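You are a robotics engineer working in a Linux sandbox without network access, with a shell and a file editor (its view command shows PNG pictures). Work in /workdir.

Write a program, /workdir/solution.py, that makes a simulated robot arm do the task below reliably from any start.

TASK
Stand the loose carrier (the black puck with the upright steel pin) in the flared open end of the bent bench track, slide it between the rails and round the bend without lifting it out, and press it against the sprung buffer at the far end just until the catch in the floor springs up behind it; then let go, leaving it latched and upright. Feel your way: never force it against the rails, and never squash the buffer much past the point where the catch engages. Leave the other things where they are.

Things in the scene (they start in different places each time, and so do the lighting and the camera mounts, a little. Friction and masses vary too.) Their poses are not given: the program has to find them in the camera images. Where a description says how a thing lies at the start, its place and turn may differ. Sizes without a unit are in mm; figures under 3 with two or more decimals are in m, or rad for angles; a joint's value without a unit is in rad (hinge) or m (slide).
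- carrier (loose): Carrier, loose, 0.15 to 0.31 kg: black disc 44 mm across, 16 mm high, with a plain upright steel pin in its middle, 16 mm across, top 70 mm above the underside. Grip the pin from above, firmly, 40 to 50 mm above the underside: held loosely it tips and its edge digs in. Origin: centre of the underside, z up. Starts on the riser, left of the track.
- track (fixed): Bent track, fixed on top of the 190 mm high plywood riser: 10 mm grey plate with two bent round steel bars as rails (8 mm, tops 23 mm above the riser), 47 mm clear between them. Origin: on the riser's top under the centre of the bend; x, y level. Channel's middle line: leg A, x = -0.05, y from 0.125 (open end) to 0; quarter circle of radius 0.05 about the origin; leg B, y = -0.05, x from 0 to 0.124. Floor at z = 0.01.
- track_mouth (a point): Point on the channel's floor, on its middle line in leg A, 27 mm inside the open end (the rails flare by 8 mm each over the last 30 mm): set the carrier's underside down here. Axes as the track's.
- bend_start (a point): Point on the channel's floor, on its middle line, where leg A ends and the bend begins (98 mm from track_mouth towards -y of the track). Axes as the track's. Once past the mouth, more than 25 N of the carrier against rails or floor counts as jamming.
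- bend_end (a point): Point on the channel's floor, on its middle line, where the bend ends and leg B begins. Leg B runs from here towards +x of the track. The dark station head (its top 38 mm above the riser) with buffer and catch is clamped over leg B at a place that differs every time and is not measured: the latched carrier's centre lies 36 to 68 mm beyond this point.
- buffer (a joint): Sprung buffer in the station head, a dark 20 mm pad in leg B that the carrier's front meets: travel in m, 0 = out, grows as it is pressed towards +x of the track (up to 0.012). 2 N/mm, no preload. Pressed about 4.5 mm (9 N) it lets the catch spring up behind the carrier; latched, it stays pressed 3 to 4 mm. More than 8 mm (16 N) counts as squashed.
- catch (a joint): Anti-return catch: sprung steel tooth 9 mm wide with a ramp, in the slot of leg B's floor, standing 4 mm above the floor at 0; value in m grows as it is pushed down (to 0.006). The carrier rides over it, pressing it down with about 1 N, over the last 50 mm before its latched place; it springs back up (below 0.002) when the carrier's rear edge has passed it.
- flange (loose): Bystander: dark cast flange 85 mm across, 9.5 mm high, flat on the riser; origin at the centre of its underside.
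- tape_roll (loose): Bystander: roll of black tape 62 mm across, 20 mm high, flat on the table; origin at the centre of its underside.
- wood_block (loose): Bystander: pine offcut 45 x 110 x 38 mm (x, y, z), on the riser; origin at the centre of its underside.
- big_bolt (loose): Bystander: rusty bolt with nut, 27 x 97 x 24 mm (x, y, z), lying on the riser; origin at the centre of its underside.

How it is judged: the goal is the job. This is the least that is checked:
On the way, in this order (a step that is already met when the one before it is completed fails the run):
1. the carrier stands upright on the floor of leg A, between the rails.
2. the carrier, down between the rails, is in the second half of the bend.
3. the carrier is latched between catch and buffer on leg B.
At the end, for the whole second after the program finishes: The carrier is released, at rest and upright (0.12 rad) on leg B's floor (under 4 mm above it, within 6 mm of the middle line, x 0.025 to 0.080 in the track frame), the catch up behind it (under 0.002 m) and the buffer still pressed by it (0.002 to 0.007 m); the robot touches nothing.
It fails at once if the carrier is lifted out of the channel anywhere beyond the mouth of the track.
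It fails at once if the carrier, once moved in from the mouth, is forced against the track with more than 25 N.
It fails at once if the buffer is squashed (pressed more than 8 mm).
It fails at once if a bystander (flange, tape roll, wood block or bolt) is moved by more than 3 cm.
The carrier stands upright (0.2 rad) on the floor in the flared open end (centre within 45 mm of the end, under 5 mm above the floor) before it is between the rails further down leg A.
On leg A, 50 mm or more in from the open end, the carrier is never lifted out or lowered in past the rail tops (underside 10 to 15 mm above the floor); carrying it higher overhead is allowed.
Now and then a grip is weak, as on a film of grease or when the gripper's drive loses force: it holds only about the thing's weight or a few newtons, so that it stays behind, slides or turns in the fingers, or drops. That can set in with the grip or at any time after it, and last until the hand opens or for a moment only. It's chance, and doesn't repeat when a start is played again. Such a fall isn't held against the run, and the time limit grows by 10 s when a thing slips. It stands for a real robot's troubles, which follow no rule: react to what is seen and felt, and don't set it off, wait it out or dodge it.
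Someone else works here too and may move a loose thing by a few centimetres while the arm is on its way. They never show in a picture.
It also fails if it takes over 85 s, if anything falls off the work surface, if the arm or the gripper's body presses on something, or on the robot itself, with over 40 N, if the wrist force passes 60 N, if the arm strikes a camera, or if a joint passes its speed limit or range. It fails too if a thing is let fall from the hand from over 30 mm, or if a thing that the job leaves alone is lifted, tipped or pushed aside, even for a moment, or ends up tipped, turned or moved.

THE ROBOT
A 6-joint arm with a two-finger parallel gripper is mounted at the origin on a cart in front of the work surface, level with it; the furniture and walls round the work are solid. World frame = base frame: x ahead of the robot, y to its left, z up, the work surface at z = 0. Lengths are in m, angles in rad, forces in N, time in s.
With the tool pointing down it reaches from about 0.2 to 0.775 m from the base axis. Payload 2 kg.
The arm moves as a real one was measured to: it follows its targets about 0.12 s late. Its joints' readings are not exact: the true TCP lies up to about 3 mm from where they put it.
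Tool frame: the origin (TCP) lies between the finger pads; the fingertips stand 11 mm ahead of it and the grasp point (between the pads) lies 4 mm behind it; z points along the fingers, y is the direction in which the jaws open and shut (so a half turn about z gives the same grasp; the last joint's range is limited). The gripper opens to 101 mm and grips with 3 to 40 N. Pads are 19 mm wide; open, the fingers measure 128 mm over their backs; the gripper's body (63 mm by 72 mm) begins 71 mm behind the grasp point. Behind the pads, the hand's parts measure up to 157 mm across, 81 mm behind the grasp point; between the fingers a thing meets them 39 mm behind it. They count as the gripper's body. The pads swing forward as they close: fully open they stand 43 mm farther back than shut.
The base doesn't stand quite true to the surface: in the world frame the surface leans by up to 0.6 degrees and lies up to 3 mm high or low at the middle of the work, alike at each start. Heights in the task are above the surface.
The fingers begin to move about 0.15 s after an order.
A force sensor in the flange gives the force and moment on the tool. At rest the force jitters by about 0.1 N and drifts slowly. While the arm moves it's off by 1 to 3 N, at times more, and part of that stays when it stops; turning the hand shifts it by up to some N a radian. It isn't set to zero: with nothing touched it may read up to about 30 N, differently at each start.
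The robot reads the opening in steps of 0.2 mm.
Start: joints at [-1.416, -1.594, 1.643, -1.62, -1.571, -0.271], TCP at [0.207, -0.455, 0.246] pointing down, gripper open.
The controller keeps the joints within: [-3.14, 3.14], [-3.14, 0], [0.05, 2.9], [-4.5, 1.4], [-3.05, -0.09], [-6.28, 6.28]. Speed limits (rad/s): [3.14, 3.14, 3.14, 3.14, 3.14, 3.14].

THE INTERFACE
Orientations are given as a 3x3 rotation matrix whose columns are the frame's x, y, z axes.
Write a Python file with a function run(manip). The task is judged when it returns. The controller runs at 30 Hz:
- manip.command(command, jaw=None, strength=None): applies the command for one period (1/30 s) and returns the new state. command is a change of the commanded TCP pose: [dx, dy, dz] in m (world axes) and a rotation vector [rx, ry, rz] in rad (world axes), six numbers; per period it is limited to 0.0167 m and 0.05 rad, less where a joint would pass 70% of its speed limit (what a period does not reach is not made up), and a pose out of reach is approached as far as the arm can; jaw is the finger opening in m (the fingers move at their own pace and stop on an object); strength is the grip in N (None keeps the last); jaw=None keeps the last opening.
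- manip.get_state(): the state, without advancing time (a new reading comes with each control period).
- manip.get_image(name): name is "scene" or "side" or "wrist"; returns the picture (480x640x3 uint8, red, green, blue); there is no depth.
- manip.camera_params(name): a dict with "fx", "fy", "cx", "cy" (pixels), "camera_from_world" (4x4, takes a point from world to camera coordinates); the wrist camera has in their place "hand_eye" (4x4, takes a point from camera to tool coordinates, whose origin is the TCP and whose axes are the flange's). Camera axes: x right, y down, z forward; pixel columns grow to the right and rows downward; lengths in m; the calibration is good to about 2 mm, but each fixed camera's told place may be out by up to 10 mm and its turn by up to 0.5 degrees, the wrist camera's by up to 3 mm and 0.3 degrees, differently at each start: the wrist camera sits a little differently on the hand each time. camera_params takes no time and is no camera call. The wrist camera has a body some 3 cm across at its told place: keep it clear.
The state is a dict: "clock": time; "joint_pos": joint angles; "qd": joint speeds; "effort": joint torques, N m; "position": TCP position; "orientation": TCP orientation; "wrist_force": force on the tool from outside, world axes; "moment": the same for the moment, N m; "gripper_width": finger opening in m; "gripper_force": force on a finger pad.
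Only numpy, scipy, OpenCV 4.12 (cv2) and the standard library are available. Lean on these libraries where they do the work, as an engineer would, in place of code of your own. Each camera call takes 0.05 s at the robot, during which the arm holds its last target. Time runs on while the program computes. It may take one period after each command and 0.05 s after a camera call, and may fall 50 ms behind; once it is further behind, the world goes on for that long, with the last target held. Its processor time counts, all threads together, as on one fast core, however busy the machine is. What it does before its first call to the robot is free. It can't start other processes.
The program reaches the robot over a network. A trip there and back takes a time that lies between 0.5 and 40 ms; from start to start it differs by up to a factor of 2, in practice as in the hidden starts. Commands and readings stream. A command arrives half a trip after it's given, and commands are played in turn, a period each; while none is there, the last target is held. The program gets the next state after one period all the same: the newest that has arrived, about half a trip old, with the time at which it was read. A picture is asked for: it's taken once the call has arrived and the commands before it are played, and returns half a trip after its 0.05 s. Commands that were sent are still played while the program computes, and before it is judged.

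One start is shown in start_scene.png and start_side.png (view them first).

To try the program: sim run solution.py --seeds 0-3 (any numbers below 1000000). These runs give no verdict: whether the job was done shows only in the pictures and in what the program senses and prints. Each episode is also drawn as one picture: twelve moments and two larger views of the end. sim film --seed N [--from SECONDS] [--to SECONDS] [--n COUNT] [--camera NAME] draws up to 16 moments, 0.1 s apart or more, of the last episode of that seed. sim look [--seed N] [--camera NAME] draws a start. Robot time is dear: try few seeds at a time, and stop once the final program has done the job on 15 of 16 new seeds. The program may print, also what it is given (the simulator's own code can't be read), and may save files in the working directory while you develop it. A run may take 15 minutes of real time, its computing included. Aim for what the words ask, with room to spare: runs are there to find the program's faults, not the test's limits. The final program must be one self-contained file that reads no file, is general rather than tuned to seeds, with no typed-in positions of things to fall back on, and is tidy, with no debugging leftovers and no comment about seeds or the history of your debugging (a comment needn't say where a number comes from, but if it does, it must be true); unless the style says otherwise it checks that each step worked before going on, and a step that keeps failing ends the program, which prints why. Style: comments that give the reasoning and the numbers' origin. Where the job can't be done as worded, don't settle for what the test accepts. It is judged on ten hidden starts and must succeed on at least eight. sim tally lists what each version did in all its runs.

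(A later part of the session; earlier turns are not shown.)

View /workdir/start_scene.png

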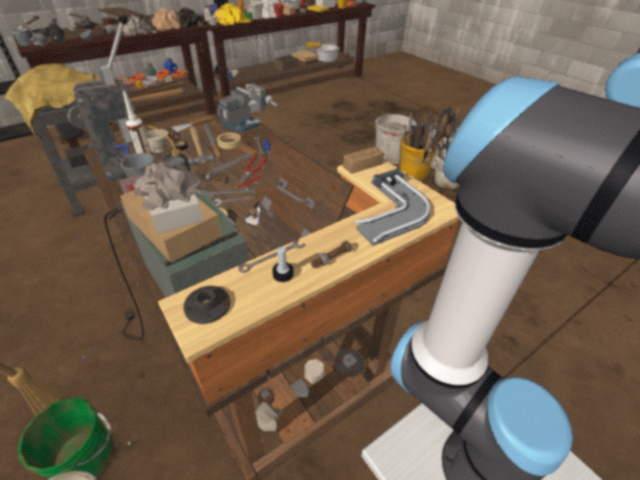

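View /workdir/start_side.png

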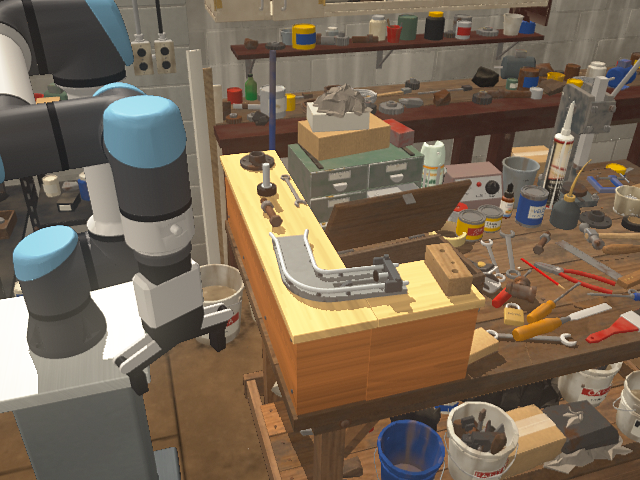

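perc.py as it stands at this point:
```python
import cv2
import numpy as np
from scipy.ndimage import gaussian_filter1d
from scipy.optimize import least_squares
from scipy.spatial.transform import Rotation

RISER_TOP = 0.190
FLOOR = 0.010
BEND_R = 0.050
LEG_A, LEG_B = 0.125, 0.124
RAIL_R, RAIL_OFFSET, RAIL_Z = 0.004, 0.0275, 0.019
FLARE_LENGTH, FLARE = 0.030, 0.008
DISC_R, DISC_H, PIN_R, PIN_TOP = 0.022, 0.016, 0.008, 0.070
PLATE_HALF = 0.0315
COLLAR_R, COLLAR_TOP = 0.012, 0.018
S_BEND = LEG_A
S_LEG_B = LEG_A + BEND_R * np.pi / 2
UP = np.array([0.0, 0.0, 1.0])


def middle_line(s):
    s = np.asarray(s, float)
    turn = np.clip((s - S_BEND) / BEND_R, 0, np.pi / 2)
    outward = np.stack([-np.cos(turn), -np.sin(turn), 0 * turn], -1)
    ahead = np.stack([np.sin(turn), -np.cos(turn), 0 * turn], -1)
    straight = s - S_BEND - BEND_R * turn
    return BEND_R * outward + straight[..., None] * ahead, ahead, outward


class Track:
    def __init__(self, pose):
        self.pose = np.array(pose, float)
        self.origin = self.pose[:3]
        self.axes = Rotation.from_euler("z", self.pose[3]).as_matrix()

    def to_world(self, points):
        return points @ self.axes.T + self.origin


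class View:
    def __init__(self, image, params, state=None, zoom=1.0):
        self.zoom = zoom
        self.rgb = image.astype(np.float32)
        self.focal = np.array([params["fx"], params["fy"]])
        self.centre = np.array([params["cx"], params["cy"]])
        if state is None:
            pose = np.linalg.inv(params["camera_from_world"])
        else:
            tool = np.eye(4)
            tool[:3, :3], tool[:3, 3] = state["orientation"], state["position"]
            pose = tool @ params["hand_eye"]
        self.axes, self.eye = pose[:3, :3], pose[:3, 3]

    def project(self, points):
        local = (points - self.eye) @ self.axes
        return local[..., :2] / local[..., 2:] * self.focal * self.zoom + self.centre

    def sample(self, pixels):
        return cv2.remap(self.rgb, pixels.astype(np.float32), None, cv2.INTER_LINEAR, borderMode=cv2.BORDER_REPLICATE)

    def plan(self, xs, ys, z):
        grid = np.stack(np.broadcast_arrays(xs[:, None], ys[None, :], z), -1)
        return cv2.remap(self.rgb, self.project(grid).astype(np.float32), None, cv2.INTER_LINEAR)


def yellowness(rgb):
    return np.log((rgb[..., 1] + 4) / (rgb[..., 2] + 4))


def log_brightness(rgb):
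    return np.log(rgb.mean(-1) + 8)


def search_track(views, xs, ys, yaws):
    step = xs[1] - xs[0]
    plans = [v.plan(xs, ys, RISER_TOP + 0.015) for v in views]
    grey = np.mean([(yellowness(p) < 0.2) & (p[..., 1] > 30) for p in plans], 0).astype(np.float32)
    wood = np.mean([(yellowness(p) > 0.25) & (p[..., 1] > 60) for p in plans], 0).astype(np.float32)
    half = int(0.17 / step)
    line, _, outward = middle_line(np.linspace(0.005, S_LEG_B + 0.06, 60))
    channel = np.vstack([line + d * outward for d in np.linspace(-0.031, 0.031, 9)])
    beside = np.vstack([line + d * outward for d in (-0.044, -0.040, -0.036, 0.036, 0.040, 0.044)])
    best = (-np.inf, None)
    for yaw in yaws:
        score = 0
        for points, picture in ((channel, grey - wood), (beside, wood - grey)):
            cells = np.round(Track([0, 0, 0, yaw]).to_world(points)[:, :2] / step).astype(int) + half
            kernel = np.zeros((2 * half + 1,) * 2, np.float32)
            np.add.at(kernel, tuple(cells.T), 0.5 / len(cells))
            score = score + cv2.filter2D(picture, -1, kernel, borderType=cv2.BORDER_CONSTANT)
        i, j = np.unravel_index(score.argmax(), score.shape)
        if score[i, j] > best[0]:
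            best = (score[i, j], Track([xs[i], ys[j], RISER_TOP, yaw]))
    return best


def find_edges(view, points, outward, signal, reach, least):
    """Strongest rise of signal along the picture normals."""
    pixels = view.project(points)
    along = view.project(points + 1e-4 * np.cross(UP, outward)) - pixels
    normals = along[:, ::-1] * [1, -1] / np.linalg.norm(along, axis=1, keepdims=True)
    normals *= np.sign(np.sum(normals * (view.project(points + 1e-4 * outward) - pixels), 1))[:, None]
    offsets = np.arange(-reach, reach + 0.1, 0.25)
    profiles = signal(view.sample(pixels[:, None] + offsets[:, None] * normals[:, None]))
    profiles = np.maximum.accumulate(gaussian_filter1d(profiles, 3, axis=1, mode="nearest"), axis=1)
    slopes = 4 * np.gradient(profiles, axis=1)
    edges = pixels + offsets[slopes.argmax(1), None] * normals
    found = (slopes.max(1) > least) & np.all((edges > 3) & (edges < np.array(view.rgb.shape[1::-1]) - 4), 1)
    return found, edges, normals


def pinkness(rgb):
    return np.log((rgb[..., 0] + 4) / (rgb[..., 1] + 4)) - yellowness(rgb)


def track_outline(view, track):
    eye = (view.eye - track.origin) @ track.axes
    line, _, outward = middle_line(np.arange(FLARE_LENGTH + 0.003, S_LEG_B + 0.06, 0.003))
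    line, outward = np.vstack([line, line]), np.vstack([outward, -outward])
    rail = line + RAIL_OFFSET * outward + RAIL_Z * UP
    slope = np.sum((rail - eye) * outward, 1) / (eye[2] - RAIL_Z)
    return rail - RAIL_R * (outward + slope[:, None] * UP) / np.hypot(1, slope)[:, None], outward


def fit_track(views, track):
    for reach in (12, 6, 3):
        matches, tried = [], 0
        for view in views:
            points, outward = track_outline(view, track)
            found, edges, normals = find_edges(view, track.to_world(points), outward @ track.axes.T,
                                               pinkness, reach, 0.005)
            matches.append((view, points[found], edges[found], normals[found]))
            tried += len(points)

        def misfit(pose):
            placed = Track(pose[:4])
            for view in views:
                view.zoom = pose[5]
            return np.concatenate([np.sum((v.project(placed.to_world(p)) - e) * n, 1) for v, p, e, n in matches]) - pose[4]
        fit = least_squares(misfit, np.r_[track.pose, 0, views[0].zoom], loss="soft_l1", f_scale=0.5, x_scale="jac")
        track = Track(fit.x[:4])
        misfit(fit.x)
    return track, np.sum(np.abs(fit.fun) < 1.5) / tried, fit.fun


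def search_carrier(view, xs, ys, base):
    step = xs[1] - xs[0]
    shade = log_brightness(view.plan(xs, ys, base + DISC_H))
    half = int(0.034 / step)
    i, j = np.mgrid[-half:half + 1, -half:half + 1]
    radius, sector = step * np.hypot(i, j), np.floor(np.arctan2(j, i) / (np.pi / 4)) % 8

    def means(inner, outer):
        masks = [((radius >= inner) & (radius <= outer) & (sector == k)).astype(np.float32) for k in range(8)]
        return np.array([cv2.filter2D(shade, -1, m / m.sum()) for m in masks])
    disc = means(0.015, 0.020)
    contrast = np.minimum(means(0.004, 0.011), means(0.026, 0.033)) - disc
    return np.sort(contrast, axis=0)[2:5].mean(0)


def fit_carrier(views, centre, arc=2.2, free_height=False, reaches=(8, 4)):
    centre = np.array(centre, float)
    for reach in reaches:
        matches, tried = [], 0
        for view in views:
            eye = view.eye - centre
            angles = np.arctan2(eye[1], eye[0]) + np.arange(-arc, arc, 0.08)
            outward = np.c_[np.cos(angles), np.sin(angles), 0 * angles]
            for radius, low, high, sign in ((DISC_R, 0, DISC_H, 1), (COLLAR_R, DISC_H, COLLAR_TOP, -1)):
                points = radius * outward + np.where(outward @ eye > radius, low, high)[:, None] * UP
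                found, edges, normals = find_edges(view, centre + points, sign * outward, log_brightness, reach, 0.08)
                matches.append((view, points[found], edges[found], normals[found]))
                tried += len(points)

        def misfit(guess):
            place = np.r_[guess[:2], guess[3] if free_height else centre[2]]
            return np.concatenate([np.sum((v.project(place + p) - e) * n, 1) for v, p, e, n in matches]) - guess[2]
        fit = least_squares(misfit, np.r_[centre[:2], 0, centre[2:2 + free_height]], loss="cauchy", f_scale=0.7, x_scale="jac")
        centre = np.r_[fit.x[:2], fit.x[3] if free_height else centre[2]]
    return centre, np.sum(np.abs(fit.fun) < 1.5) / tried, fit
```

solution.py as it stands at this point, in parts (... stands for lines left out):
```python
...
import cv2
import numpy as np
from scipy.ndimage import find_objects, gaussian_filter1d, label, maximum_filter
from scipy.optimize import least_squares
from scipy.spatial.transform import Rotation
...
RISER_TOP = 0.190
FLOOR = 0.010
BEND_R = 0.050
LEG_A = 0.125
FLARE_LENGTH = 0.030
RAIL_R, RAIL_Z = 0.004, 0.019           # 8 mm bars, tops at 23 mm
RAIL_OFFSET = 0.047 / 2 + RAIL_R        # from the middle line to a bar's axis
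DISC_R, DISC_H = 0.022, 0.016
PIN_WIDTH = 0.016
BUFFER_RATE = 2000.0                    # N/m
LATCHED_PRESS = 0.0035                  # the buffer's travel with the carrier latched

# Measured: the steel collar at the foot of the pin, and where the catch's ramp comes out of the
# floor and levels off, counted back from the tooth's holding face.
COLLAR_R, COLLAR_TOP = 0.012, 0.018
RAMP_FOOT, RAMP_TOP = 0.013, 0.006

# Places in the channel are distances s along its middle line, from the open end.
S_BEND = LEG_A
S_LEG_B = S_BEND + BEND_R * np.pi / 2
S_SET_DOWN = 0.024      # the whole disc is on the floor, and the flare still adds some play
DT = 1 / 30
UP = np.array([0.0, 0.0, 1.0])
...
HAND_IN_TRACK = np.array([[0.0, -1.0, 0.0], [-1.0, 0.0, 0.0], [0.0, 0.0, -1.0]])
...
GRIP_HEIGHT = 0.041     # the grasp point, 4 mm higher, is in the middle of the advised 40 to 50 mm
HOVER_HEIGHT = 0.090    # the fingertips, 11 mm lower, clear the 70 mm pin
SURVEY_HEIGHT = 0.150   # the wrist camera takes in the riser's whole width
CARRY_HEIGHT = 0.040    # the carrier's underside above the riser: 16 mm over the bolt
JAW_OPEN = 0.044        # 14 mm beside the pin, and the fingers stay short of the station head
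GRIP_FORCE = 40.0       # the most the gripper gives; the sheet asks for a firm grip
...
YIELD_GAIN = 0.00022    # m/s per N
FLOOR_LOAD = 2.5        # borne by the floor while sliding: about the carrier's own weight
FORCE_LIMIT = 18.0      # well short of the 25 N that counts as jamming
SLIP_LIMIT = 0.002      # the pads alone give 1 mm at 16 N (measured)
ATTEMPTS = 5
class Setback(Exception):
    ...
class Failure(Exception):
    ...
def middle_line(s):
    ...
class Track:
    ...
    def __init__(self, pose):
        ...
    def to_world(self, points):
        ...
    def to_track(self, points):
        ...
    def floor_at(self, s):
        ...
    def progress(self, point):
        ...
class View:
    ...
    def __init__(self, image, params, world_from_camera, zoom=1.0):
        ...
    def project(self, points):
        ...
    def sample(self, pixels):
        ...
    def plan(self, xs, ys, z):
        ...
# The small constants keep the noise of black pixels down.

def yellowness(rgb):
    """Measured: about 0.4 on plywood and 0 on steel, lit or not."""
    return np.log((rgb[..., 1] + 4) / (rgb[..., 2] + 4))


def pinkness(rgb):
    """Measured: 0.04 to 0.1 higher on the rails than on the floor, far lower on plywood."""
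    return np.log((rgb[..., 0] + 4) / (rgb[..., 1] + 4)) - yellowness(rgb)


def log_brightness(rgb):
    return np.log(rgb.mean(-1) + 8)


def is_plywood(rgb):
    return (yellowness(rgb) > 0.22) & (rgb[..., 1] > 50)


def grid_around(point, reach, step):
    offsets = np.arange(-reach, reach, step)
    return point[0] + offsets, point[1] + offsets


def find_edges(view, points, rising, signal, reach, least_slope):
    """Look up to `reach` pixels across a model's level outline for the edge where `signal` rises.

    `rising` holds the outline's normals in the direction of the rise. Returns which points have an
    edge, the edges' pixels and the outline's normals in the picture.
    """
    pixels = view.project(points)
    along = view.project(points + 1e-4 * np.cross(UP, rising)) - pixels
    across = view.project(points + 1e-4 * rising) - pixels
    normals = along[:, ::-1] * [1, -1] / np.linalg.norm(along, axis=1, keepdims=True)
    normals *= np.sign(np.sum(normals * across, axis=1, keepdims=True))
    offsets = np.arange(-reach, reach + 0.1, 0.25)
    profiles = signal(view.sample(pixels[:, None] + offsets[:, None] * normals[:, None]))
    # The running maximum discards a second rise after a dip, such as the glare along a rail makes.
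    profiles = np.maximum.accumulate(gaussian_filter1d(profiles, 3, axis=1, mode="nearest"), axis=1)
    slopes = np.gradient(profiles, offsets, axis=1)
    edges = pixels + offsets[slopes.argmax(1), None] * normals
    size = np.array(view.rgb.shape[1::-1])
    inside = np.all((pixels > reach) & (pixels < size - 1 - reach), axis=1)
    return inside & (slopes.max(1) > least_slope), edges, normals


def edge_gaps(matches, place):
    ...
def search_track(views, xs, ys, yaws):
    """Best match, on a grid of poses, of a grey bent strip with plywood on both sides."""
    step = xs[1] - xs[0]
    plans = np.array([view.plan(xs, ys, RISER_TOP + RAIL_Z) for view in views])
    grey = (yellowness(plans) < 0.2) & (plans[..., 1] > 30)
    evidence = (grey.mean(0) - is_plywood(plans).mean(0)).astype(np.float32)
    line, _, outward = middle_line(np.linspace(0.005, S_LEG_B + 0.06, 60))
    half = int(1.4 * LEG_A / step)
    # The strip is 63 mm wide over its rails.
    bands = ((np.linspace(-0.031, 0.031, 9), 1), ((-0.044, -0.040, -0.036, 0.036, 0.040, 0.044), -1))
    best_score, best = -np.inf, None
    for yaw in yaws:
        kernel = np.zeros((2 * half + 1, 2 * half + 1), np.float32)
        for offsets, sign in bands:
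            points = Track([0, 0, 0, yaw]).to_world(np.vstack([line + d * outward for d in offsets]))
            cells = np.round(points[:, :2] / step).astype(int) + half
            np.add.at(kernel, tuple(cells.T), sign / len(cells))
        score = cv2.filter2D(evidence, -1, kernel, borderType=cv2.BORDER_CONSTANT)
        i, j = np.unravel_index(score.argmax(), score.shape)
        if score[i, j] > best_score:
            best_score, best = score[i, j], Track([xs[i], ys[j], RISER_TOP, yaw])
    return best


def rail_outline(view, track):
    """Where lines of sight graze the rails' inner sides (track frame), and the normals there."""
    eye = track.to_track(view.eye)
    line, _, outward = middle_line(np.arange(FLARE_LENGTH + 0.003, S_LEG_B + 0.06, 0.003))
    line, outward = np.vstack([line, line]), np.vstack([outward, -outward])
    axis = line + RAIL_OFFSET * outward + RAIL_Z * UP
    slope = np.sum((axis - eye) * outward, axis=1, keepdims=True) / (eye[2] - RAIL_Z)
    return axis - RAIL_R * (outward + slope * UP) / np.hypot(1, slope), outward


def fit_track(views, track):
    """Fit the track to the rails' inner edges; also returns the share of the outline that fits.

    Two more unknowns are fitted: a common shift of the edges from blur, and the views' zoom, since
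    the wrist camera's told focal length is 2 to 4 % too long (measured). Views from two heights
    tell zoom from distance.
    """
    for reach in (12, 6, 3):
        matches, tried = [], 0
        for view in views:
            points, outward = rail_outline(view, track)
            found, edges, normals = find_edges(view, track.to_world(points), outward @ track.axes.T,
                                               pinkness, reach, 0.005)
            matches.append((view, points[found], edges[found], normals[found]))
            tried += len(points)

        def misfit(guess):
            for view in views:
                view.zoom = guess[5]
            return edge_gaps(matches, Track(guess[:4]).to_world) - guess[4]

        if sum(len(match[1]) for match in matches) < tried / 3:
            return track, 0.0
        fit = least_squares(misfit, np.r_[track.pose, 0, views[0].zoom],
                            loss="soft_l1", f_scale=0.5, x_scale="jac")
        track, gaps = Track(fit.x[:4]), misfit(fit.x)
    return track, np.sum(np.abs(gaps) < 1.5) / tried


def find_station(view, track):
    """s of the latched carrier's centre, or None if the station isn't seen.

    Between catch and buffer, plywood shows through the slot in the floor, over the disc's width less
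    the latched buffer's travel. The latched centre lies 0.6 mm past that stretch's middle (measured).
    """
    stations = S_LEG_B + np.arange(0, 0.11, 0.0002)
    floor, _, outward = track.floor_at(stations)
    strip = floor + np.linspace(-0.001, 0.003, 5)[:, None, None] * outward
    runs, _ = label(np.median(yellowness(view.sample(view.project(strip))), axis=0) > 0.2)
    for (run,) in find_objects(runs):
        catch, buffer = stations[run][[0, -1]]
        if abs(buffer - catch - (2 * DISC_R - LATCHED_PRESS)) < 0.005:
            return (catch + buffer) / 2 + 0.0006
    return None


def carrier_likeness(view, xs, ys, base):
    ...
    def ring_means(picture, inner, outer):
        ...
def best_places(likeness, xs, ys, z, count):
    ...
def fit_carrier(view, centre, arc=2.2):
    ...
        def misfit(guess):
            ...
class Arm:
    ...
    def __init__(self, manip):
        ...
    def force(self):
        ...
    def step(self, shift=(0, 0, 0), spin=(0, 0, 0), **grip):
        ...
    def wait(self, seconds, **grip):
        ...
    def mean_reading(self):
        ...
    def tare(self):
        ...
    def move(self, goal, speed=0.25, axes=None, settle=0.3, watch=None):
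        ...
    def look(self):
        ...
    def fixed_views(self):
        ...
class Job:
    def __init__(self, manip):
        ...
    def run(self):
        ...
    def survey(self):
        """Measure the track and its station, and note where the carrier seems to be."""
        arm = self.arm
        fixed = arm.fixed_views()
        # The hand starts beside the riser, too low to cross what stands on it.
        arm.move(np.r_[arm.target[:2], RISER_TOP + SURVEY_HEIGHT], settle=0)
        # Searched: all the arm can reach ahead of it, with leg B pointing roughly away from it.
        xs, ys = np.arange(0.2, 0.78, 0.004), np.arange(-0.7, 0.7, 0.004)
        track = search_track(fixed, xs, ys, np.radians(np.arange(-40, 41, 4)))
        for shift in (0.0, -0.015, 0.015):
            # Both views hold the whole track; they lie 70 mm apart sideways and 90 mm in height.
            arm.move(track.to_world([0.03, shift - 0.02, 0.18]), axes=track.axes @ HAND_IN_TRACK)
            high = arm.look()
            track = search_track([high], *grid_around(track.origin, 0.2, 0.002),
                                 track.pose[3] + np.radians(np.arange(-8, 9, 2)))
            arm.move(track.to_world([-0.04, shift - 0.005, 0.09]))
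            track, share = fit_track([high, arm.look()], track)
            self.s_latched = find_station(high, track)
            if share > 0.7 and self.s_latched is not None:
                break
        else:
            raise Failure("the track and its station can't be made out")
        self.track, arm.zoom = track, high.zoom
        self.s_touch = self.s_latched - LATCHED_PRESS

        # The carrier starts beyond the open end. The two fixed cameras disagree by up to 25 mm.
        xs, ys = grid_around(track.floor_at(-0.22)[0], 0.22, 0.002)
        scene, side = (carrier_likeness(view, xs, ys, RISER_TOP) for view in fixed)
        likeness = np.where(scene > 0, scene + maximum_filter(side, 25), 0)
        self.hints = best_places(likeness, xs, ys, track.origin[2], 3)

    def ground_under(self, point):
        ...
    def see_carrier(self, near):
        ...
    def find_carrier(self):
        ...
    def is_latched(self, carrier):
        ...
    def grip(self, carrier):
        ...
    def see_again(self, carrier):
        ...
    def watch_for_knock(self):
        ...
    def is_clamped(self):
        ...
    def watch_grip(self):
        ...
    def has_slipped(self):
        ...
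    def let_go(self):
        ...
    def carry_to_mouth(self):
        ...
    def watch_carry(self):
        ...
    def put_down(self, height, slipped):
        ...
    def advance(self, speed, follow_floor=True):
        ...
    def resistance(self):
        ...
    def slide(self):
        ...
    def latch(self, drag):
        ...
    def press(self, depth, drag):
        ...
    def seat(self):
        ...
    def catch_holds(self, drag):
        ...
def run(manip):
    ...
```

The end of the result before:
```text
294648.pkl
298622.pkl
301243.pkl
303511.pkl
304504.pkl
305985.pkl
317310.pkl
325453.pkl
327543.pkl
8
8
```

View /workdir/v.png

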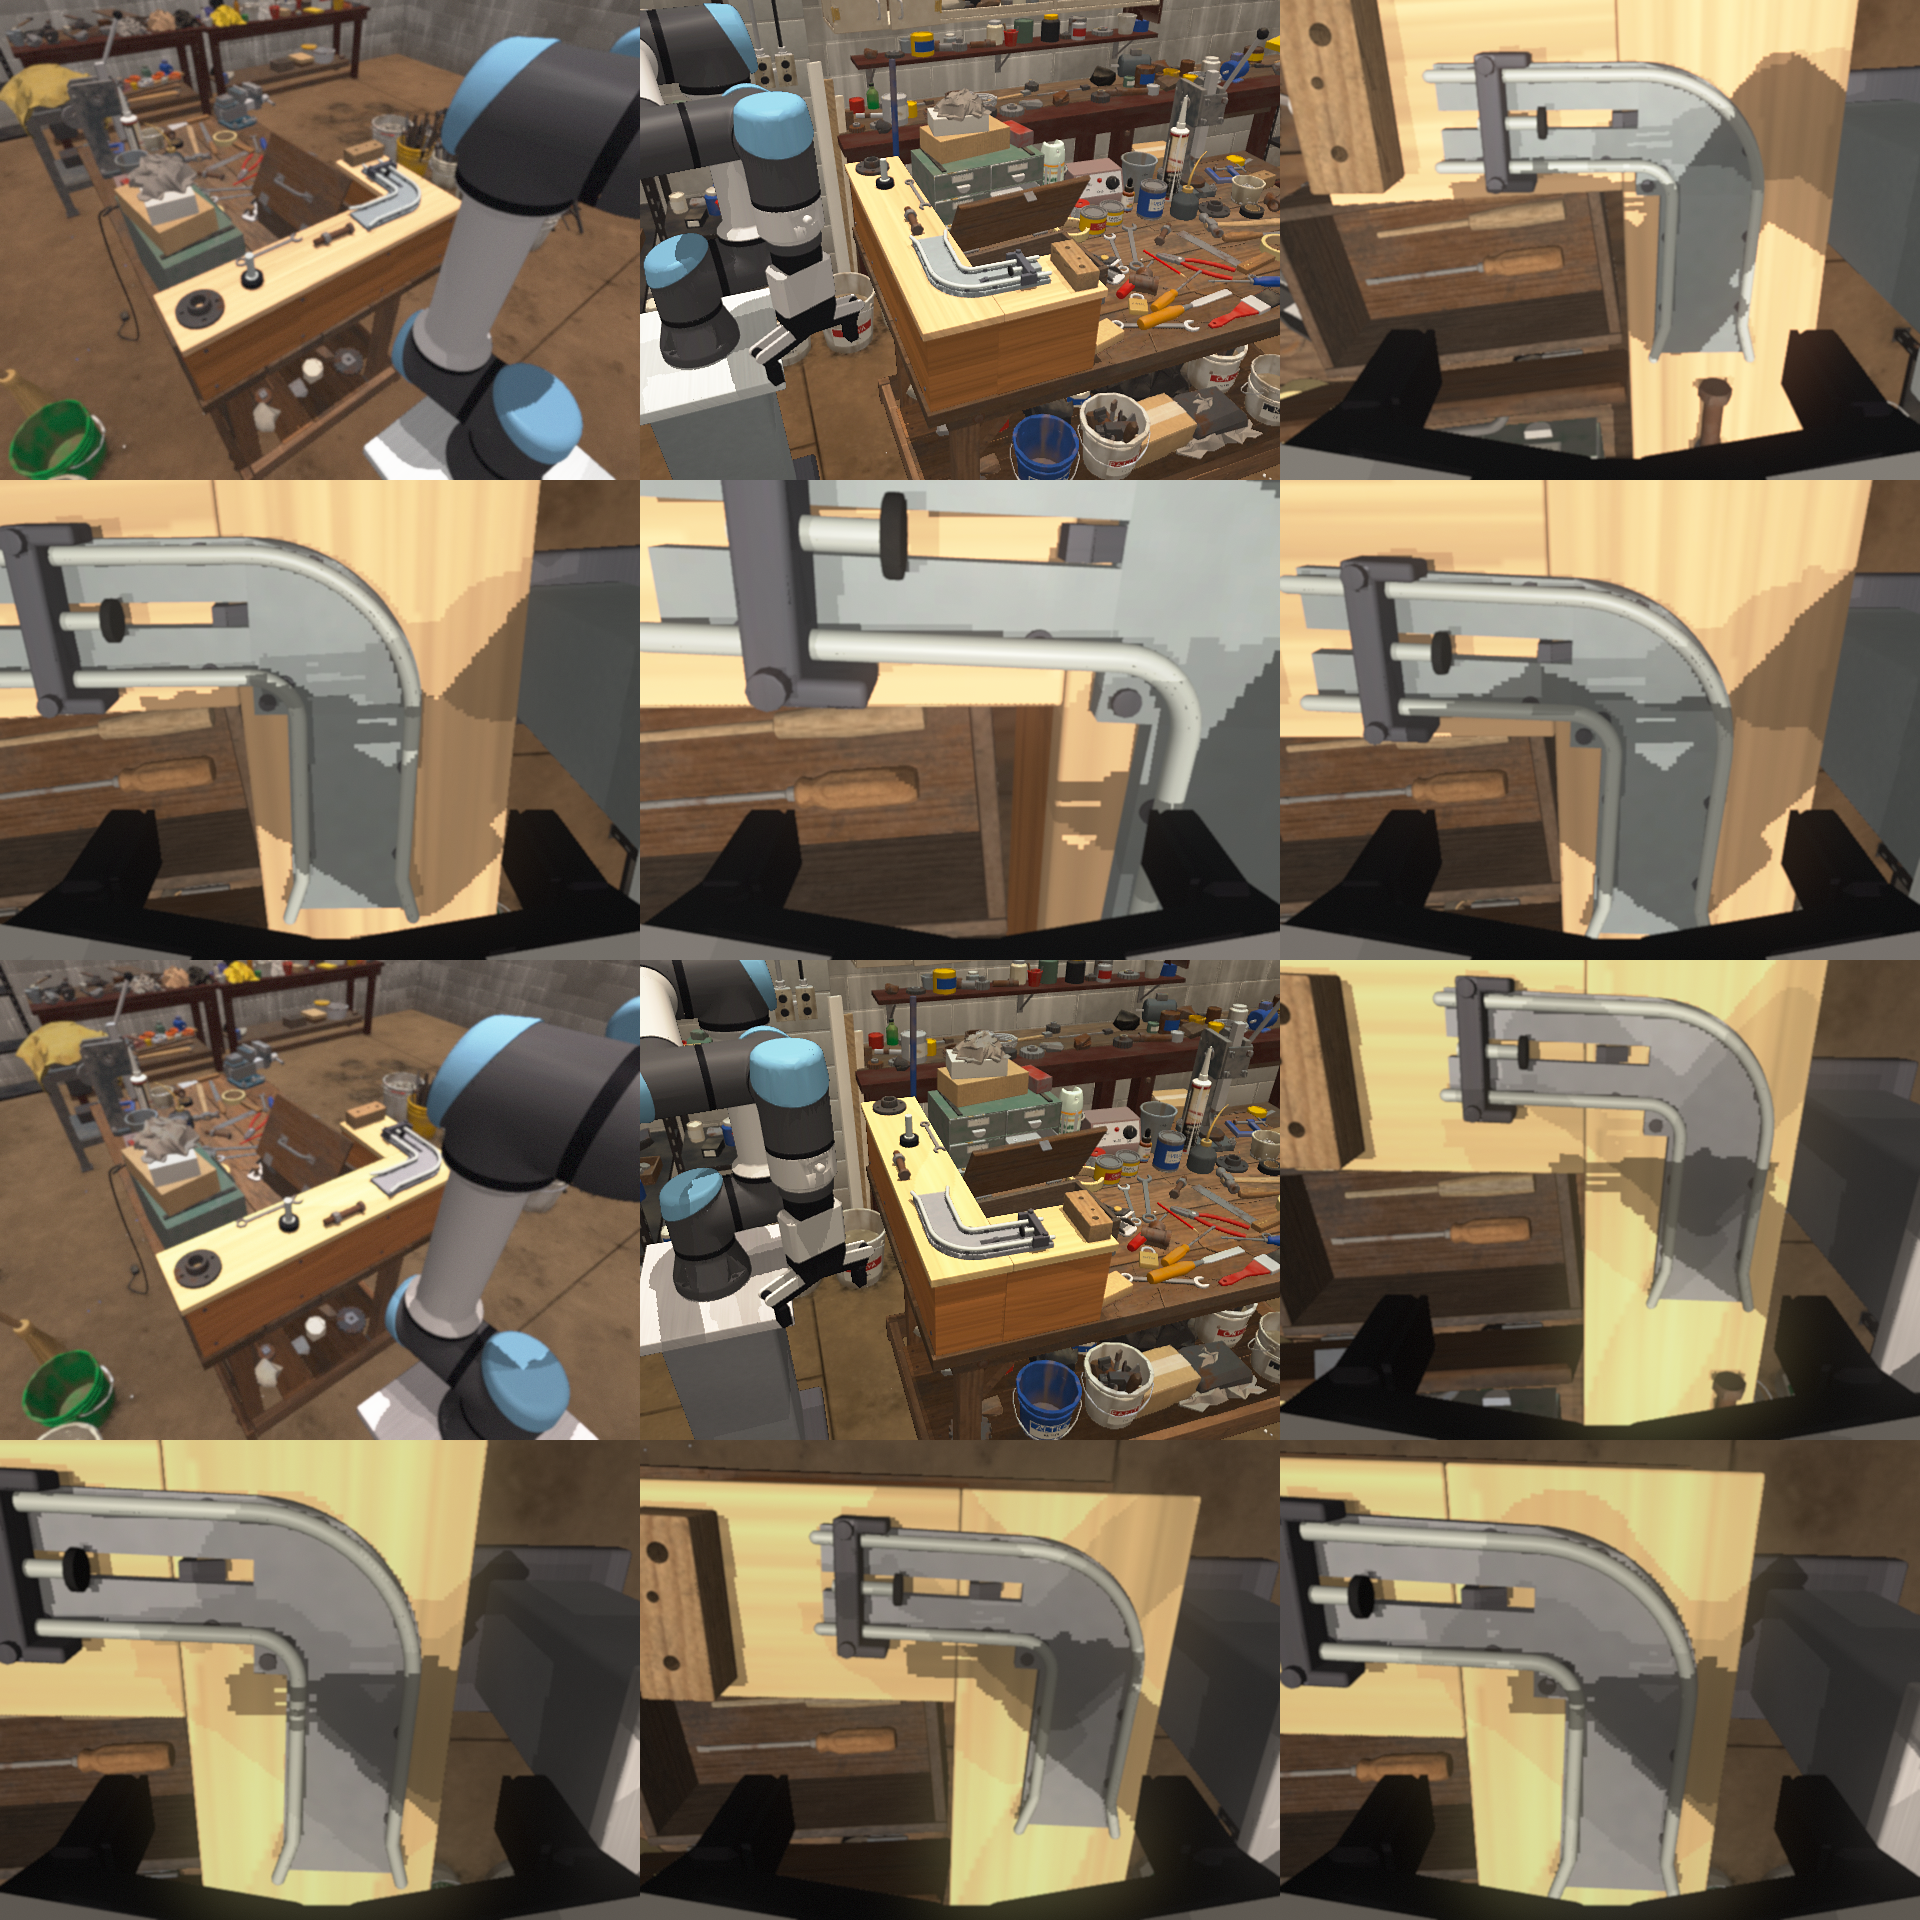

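```bash
cd /workdir; cat > t6.py <<'E'
import pickle,sys
from solution import *
np.set_printoptions(precision=2,suppress=True,linewidth=200)
def V(I,k,z=1):
    n,im,p,s=I[k]
    if n!='wrist': return View(im,p,np.linalg.inv(p['camera_from_world']))
    t=np.eye(4);t[:3,:3]=s['orientation'];t[:3,3]=s['position'];return View(im,p,t@p['hand_eye'],z)
G={'305985':([ 0.5008,-0.2488,0.1914,0.0035],.975),'317310':([ 0.5055,-0.2363,0.1861,-0.0934],.983),'304504':([ 0.5127, -0.2354,  0.1869, -0.0819], 0.984),'303511':([ 0.4741, -0.2269,  0.1913, -0.1061], 0.981),'327543':([ 0.499 , -0.2555,  0.1893,  0.0593], 0.981),'294648':([ 0.5077, -0.2176,  0.1954, -0.1037], 0.964),'325453':([ 0.484 , -0.2432,  0.1914, -0.068 ], 0.985)}
if __name__=='__main__':
  acc={2:[],3:[]}
  for f,(pose,z) in G.items():
    L,I=pickle.load(open(f'log/{f}.pkl','rb'));T=Track(pose)
    for k in (2,3):
        v=V(I,k,z)
        X,Y=np.meshgrid(np.arange(-.1,.14,.00025),np.arange(.14,-.1,-.00025))
        o=v.sample(v.project(T.to_world(np.stack([X,Y,0*X+.01],-1))))
        acc[k].append(np.dstack([np.clip(yellowness(o)*500+30,0,255),o.mean(-1)]))
  ims=[]
  for k in (2,3):
    m=np.mean(acc[k],0)
    r=[]
    for c in (0,1):
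        im=np.dstack([m[...,c]]*3).astype('u1')
        for a in range(0,960,40): cv2.line(im,(a,0),(a,960),(0,0,255) if a==400 else (0,160,0),1);cv2.line(im,(0,a),(960,a),(0,0,255) if a==560 else (0,160,0),1)
        r.append(im)
    ims.append(np.hstack(r))
  cv2.imwrite('v.png',np.vstack(ims))
  import glob
  for f in sorted(glob.glob('log/*.pkl')):
    L,I=pickle.load(open(f,'rb'))
    for k in (2,):
        im=I[k][1].astype('f');y=yellowness(im[:330,150:480]);m=im[:330,150:480,1]>50
        print(f,np.histogram(y[m],np.arange(-.15,.6,.05))[0]//100)
E
python3 t6.py
```

View /workdir/v.png

```text
log/294648.pkl [  0   0   3 122 319  16  36  52  60  27 396  12   0   0]
log/298622.pkl [  0   0  13 248 181  50  20  49  52  32 386  13   0   0]
log/301243.pkl [  0   0  36 304 135   6  26  64 202 258  28   2   0   0]
log/303511.pkl [  0   0  41 399  18   4   4  23  42  54 464   8   0   0]
log/304504.pkl [  0   0   0   4 467  10   5   7  27  49 111 360   5   0]
log/305985.pkl [  0   0   2 376  38   4   6  22  37 284 254   8   0   0]
log/317310.pkl [  0   0   2 348  84   6  26  86  76  22  79 330   0   0]
log/325453.pkl [  0   0   0   0  37 430   6   4   6  29  52 362 131   1]
log/327543.pkl [  0   0   0  54 382  19   6   7  41 258 292   8   0   0]
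```

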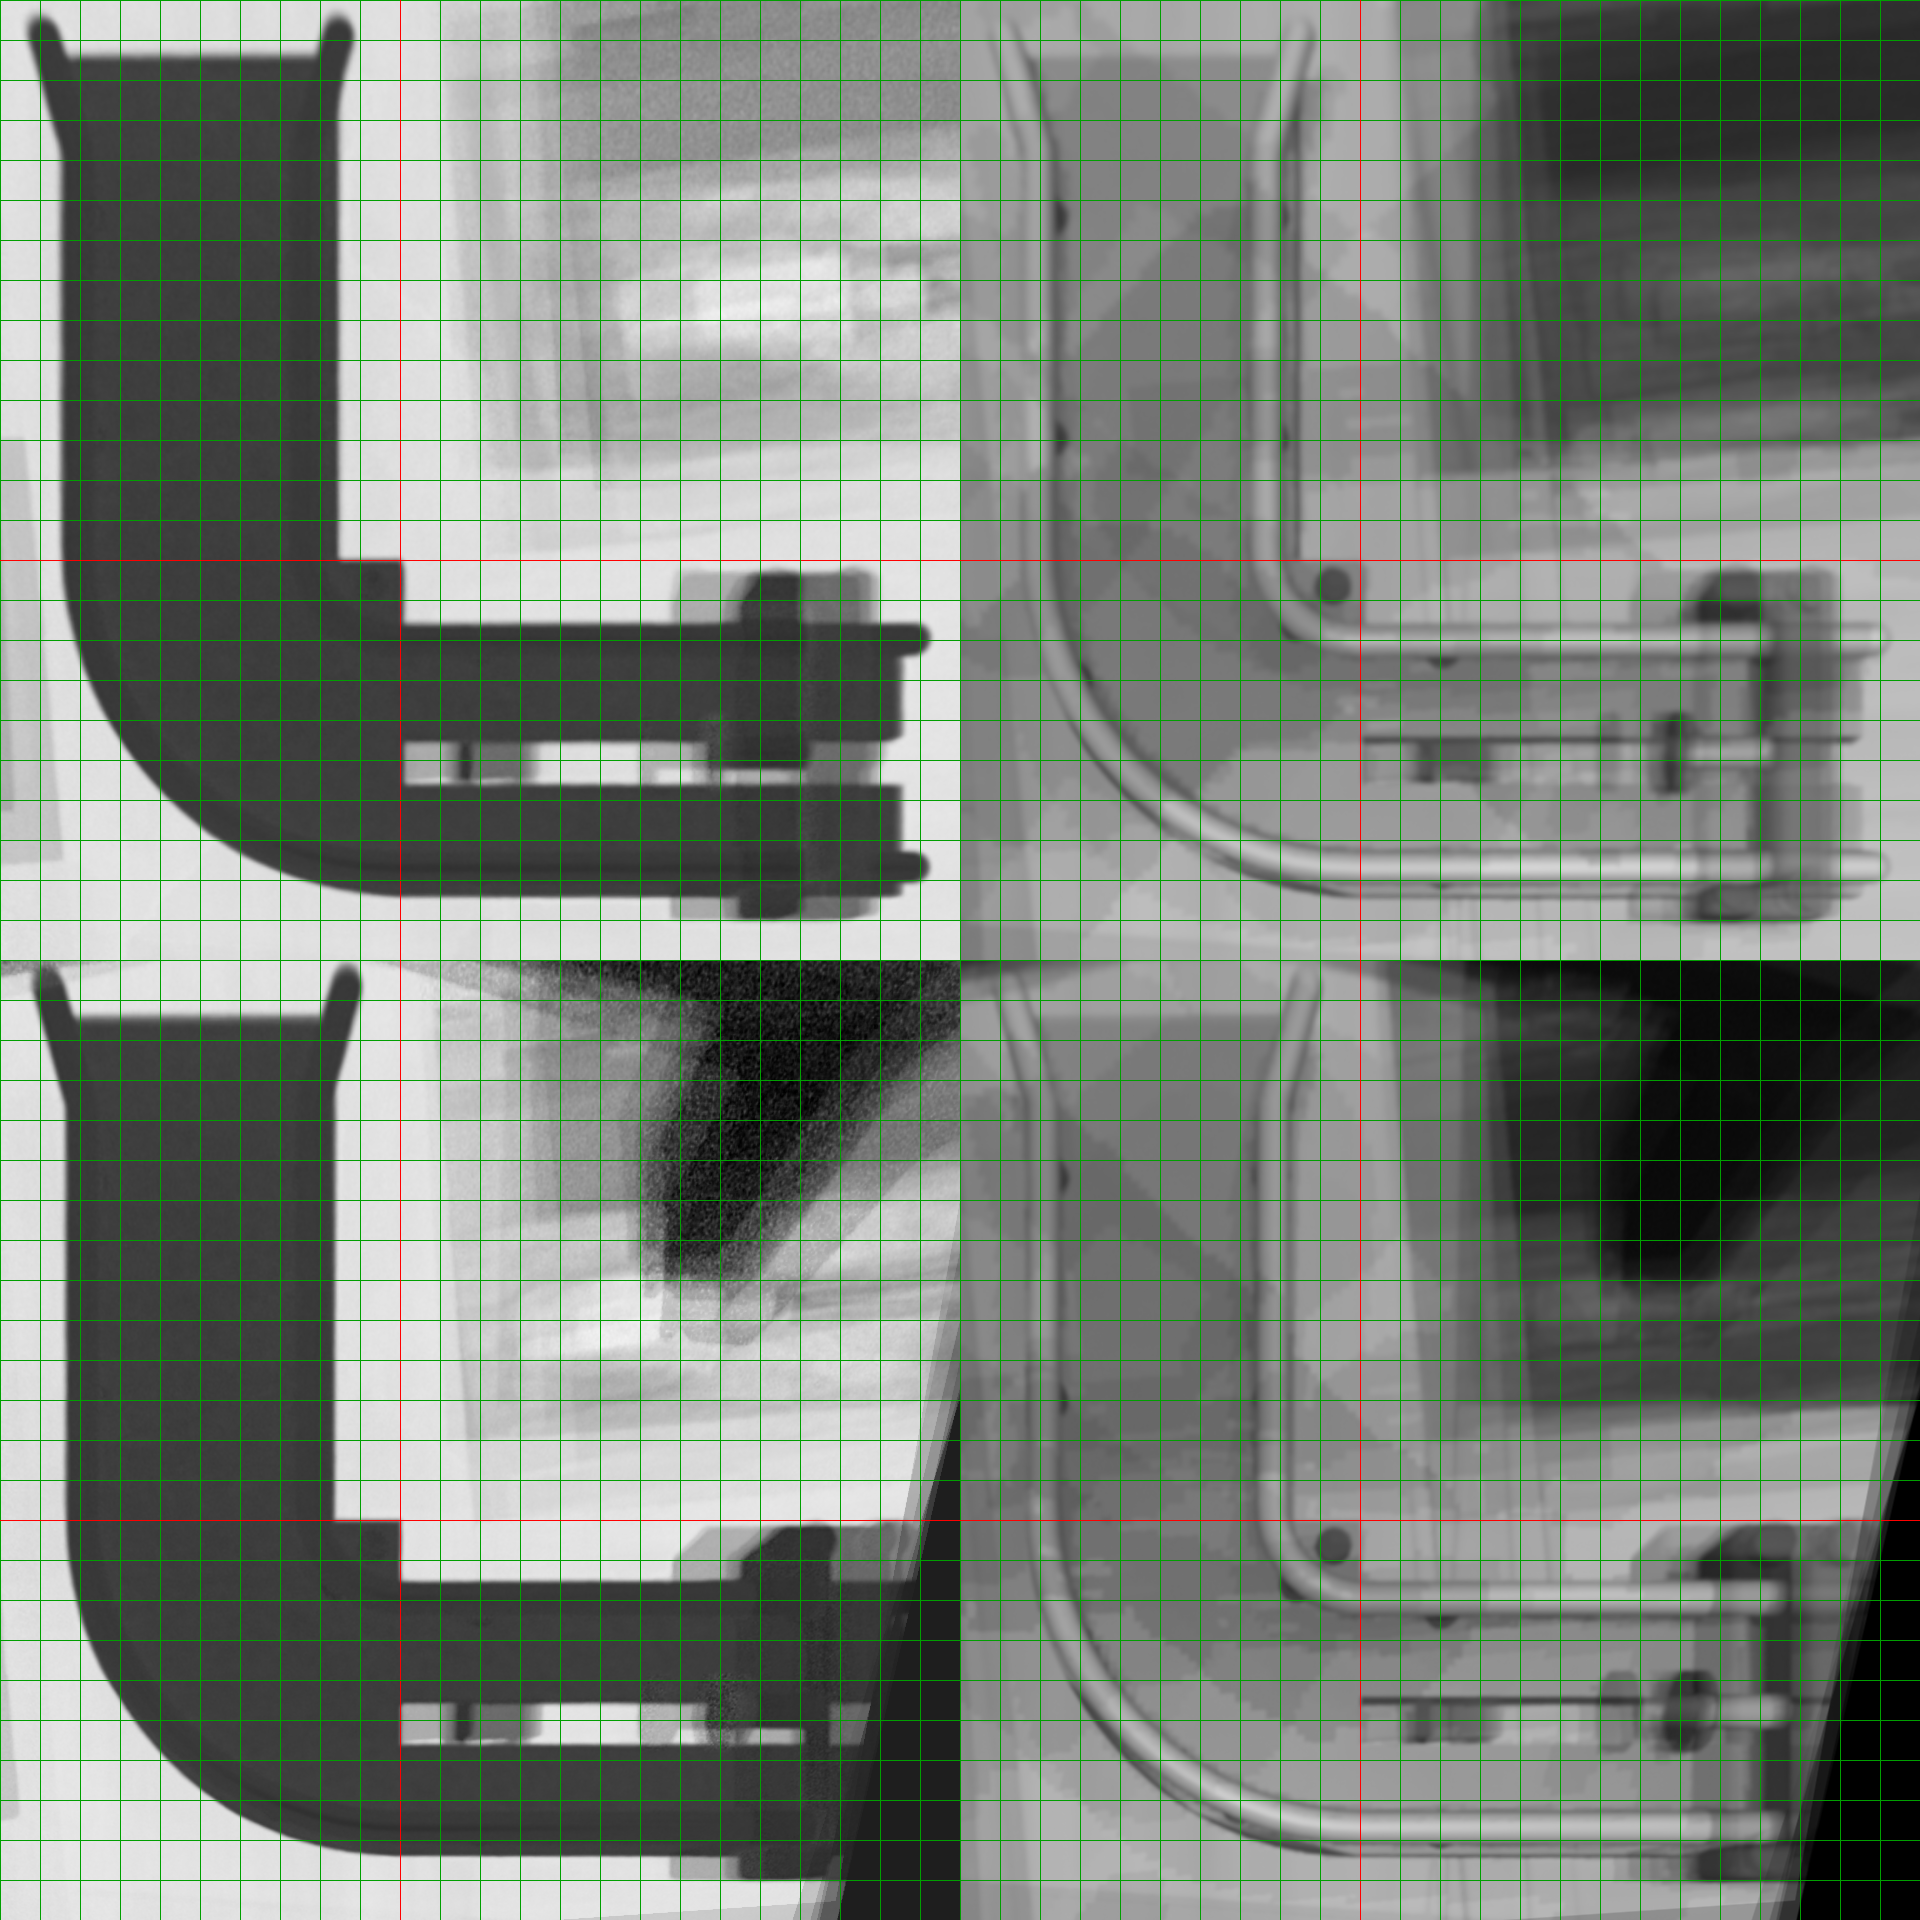

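```bash
cd /workdir; cp solution.py old1.py; python3 - <<'E'
s=open('solution.py').read()
def rep(a,b):
    global s
    assert s.count(a)==1,a
    s=s.replace(a,b)
def between(a,b,new):
    global s
    i=s.index(a);j=s.index(b,i);s=s[:i]+new+s[j:]
between("def pinkness","def log_brightness","")
between("def is_plywood","def grid_around",'''def plywood_sign(rgb):
    """From +1 on plywood to -1 on steel; 0 where it is too dark to tell."""
    return np.clip((yellowness(rgb) - 0.22) / 0.1, -1, 1) * (rgb[..., 1] > 45)


''')
rep('"""Measured: about 0.4 on plywood and 0 on steel, lit or not."""','"""Measured: 0.3 to 0.5 on plywood and 0 to 0.15 on steel, lit or not."""')
rep("# Measured: the steel collar at the foot of the pin, and where the catch's ramp comes out of the\n# floor and levels off, counted back from the tooth's holding face.\n","# Measured: the plate's half width, the steel collar at the foot of the pin, and where the catch's\n# ramp comes out of the floor and levels off, counted back from the tooth's holding face.\nPLATE_HALF = 0.0335\n")
between("    plans = np.array([view.plan","    line, _, outward = middle_line(np.linspace","    evidence = np.mean([plywood_sign(view.plan(xs, ys, RISER_TOP + FLOOR)) for view in views], axis=0)\n")
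between("    # The strip is 63","    best_score, best","    beside = PLATE_HALF + np.array([0.003, 0.007, 0.011])\n    bands = ((np.linspace(-PLATE_HALF, PLATE_HALF, 11), -1), (np.r_[-beside, beside], 1))\n")
between("def rail_outline","def fit_track",'''def track_outline(view, track):
    """The track's outline against the plywood (track frame), and its outward normals.

    Left out are the flare, the lug inside the bend, and leg B from where the station may begin.
    """
    eye = track.to_track(view.eye)
    outer = np.arange(FLARE_LENGTH + 0.006, S_LEG_B + 0.06, 0.003)
    inner = outer[(outer < S_BEND - 0.008) | (outer > S_LEG_B + 0.008)]
    line, _, outward = middle_line(np.r_[outer, inner])
    outward[len(outer):] *= -1
    # Whichever stands out farthest across the line of sight makes the outline: the rail, or the
    # plate's upper or lower edge.
    rail = line + RAIL_OFFSET * outward + RAIL_Z * UP
    slope = np.sum((rail - eye) * outward, axis=1, keepdims=True) / (eye[2] - RAIL_Z)
    across = (outward + slope * UP) / np.hypot(1, slope)
    plate = line + PLATE_HALF * outward
    options = np.stack([rail + RAIL_R * across, plate + FLOOR * UP, plate])
    sides = options[np.sum(options * across, axis=-1).argmax(0), np.arange(len(line))]
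    # The floor's edge at the open end, which the camera sees from inside the track.
    point, ahead, sideways = middle_line(np.zeros(15))
    end = point + FLOOR * UP + np.linspace(-DISC_R, DISC_R, 15)[:, None] * sideways
    return np.vstack([sides, end]), np.vstack([outward, -ahead])


''')
rep("Fit the track to the rails' inner edges;","Fit the track to its outline;")
rep("rail_outline(view, track)\n","track_outline(view, track)\n")
rep("pinkness, reach, 0.005)","yellowness, reach, 0.03)")
rep("    # The running maximum discards a second rise after a dip, such as the glare along a rail makes.\n","    # The running maximum discards a second rise after a dip, such as a shadow's far edge makes.\n")
rep("    runs, _ = label(np.median(yellowness(view.sample(view.project(strip))), axis=0) > 0.2)\n","    profile = np.median(yellowness(view.sample(view.project(strip))), axis=0)\n    runs, _ = label(profile > np.percentile(profile, [15, 85]).mean())\n")
between("        track = search_track(fixed","        self.track, arm.zoom",'''        rough = search_track(fixed, xs, ys, np.radians(np.arange(-40, 41, 4)))
        for shift in (0.0, -0.015, 0.015):
            # Both views hold the whole track; they lie 70 mm apart sideways and 90 mm in height.
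            # Only the searches steer the hand: they keep the given height, which a bad fit may not.
            arm.move(rough.to_world([0.03, shift - 0.02, 0.18]), axes=rough.axes @ HAND_IN_TRACK)
            high = arm.look()
            nearer = search_track([high], *grid_around(rough.origin, 0.16, 0.002),
                                  rough.pose[3] + np.radians(np.arange(-8, 9, 2)))
            arm.move(nearer.to_world([-0.04, shift - 0.005, 0.09]))
            track, share = fit_track([high, arm.look()], nearer)
            # Bench, arm and camera together may put the height out by some 10 mm.
            if share > 0.7 and abs(track.origin[2] - RISER_TOP) < 0.012:
                self.s_latched = find_station(high, track)
                if self.s_latched is not None:
                    break
        else:
            raise Failure("the track and its station can't be made out")
''')
open('solution.py','w').write(s)
E
cat > t7.py <<'E'
from t6 import *
import glob,solution,time
np.set_printoptions(precision=4)
for f in sorted(glob.glob('log/*.pkl')):
    L,I=pickle.load(open(f,'rb'))
    r=search_track([V(I,0),V(I,1)],np.arange(0.2, 0.78, 0.004), np.arange(-0.7, 0.7, 0.004),np.radians(np.arange(-40, 41, 4)))
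    h=V(I,2)
    n=search_track([h],*grid_around(r.origin,.16,.002),r.pose[3] + np.radians(np.arange(-8, 9, 2)))
    print(f,r.pose,n.pose)
    for ph in (.033,.0335,.034):
        solution.PLATE_HALF=ph
        h=V(I,2);t,q=fit_track([h,V(I,3)],n);g=G.get(f[4:-4])
        st=find_station(h,t)
        print('  ',ph,t.pose,round(q,2),round(h.zoom,3),st and round(st-S_LEG_B,4),g and (t.pose-g[0])*1e3)
    solution.PLATE_HALF=.0335
E
python3 t7.py
```

```text
log/294648.pkl [ 0.5    -0.228   0.19   -0.0698] [ 0.51   -0.214   0.19   -0.1047]
   0.033 [ 0.508  -0.2174  0.1959 -0.1069] 1.0 0.97 0.0537 [ 0.2753  0.1828  0.466  -3.1761]
   0.0335 [ 0.5079 -0.2168  0.1952 -0.1056] 0.99 0.972 0.0537 [ 0.1679  0.7621 -0.1547 -1.9399]
   0.034 [ 0.508  -0.2159  0.1937 -0.1049] 0.99 0.979 0.0536 [ 0.2648  1.7156 -1.6711 -1.1536]
log/298622.pkl [ 0.488 -0.24   0.19   0.   ] [ 0.488  -0.24    0.19   -0.0349]
   0.033 [ 0.4872 -0.243   0.1914 -0.0453] 1.0 0.985 0.0548 None
   0.0335 [ 0.487  -0.2424  0.1907 -0.045 ] 1.0 0.988 0.055 None
   0.034 [ 0.487  -0.2414  0.189  -0.0453] 1.0 0.995 0.055 None
log/301243.pkl [ 0.512 -0.224  0.19   0.   ] [ 0.518  -0.212   0.19   -0.0349]
   0.033 [ 0.5152 -0.2128  0.1895 -0.0619] 1.0 0.988 0.0377 None
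   0.0335 [ 0.5151 -0.2121  0.1885 -0.0615] 1.0 0.992 0.0377 None
   0.034 [ 0.5153 -0.2112  0.1871 -0.0606] 1.0 0.999 0.0377 None
log/303511.pkl [ 0.476  -0.204   0.19   -0.1396] [ 0.482  -0.228   0.19   -0.0349]
   0.033 [ 0.4742 -0.2261  0.1888 -0.1071] 1.0 0.988 0.0398 [ 0.1093  0.8089 -2.4975 -0.9639]
   0.0335 [ 0.4742 -0.2254  0.1879 -0.1061] 1.0 0.992 0.0398 [ 0.121   1.5231 -3.4011  0.0377]
   0.034 [ 0.4743 -0.2246  0.1868 -0.1061] 1.0 0.997 0.0398 [ 0.2415  2.2738 -4.4948 -0.0214]
log/304504.pkl [ 0.512 -0.212  0.19   0.   ] [ 0.516  -0.234   0.19   -0.0698]
   0.033 [ 0.5129 -0.2358  0.1879 -0.0839] 1.0 0.984 0.0521 [ 0.1806 -0.4013  0.989  -2.0348]
   0.0335 [ 0.5128 -0.2351  0.187  -0.0837] 1.0 0.988 0.0522 [ 0.0734  0.294   0.1157 -1.7599]
   0.034 [ 0.5129 -0.2342  0.1856 -0.0825] 1.0 0.995 0.052 [ 0.1598  1.2018 -1.2606 -0.6013]
log/305985.pkl [ 0.5   -0.244  0.19   0.   ] [ 0.504  -0.248   0.19    0.0349]
   0.033 [ 0.5011 -0.2494  0.1938  0.0003] 1.0 0.971 0.0388 [ 0.2663 -0.5966  2.3567 -3.2335]
   0.0335 [ 0.5009 -0.2487  0.193   0.0006] 1.0 0.974 0.039 [ 0.0686  0.0656  1.5695 -2.9402]
   0.034 [ 0.5008 -0.2479  0.1918  0.0019] 1.0 0.979 0.0389 [ 0.0177  0.867   0.3793 -1.5954]
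log/317310.pkl [ 0.504 -0.232  0.19   0.   ] [ 0.512  -0.238   0.19   -0.0349]
   0.033 [ 0.5059 -0.2368  0.1882 -0.0955] 1.0 0.983 0.0547 [ 0.3742 -0.5356  2.0791 -2.1481]
   0.0335 [ 0.5057 -0.2362  0.1875 -0.0951] 1.0 0.985 0.0549 [ 0.2169  0.072   1.4098 -1.7456]
   0.034 [ 0.5058 -0.2354  0.1862 -0.0947] 1.0 0.992 0.0547 [ 0.3181  0.9411  0.0891 -1.2733]
log/325453.pkl [ 0.48 -0.24  0.19  0.  ] [ 0.488  -0.242   0.19   -0.0349]
   0.033 [ 0.4842 -0.2427  0.1899 -0.0708] 1.0 0.99 0.0564 [ 0.1886  0.5108 -1.4587 -2.7983]
   0.0335 [ 0.4843 -0.2418  0.1886 -0.0701] 1.0 0.996 0.0564 [ 0.2759  1.3991 -2.829  -2.0668]
   0.034 [ 0.4844 -0.2407  0.1868 -0.0696] 1.0 1.004 0.0563 [ 0.4114  2.4726 -4.6398 -1.5856]
log/327543.pkl [ 0.488 -0.252  0.19   0.   ] [ 0.502  -0.254   0.19    0.0698]
   0.033 [ 0.4991 -0.256   0.1908  0.0562] 1.0 0.979 0.0566 [ 0.1265 -0.5201  1.5159 -3.0787]
   0.0335 [ 0.499  -0.2554  0.19    0.0571] 1.0 0.982 0.0567 [-0.048   0.1266  0.6851 -2.2273]
   0.034 [ 0.4989 -0.2544  0.1885  0.0576] 1.0 0.989 0.0565 [-0.0802  1.0784 -0.7882 -1.6666]
```

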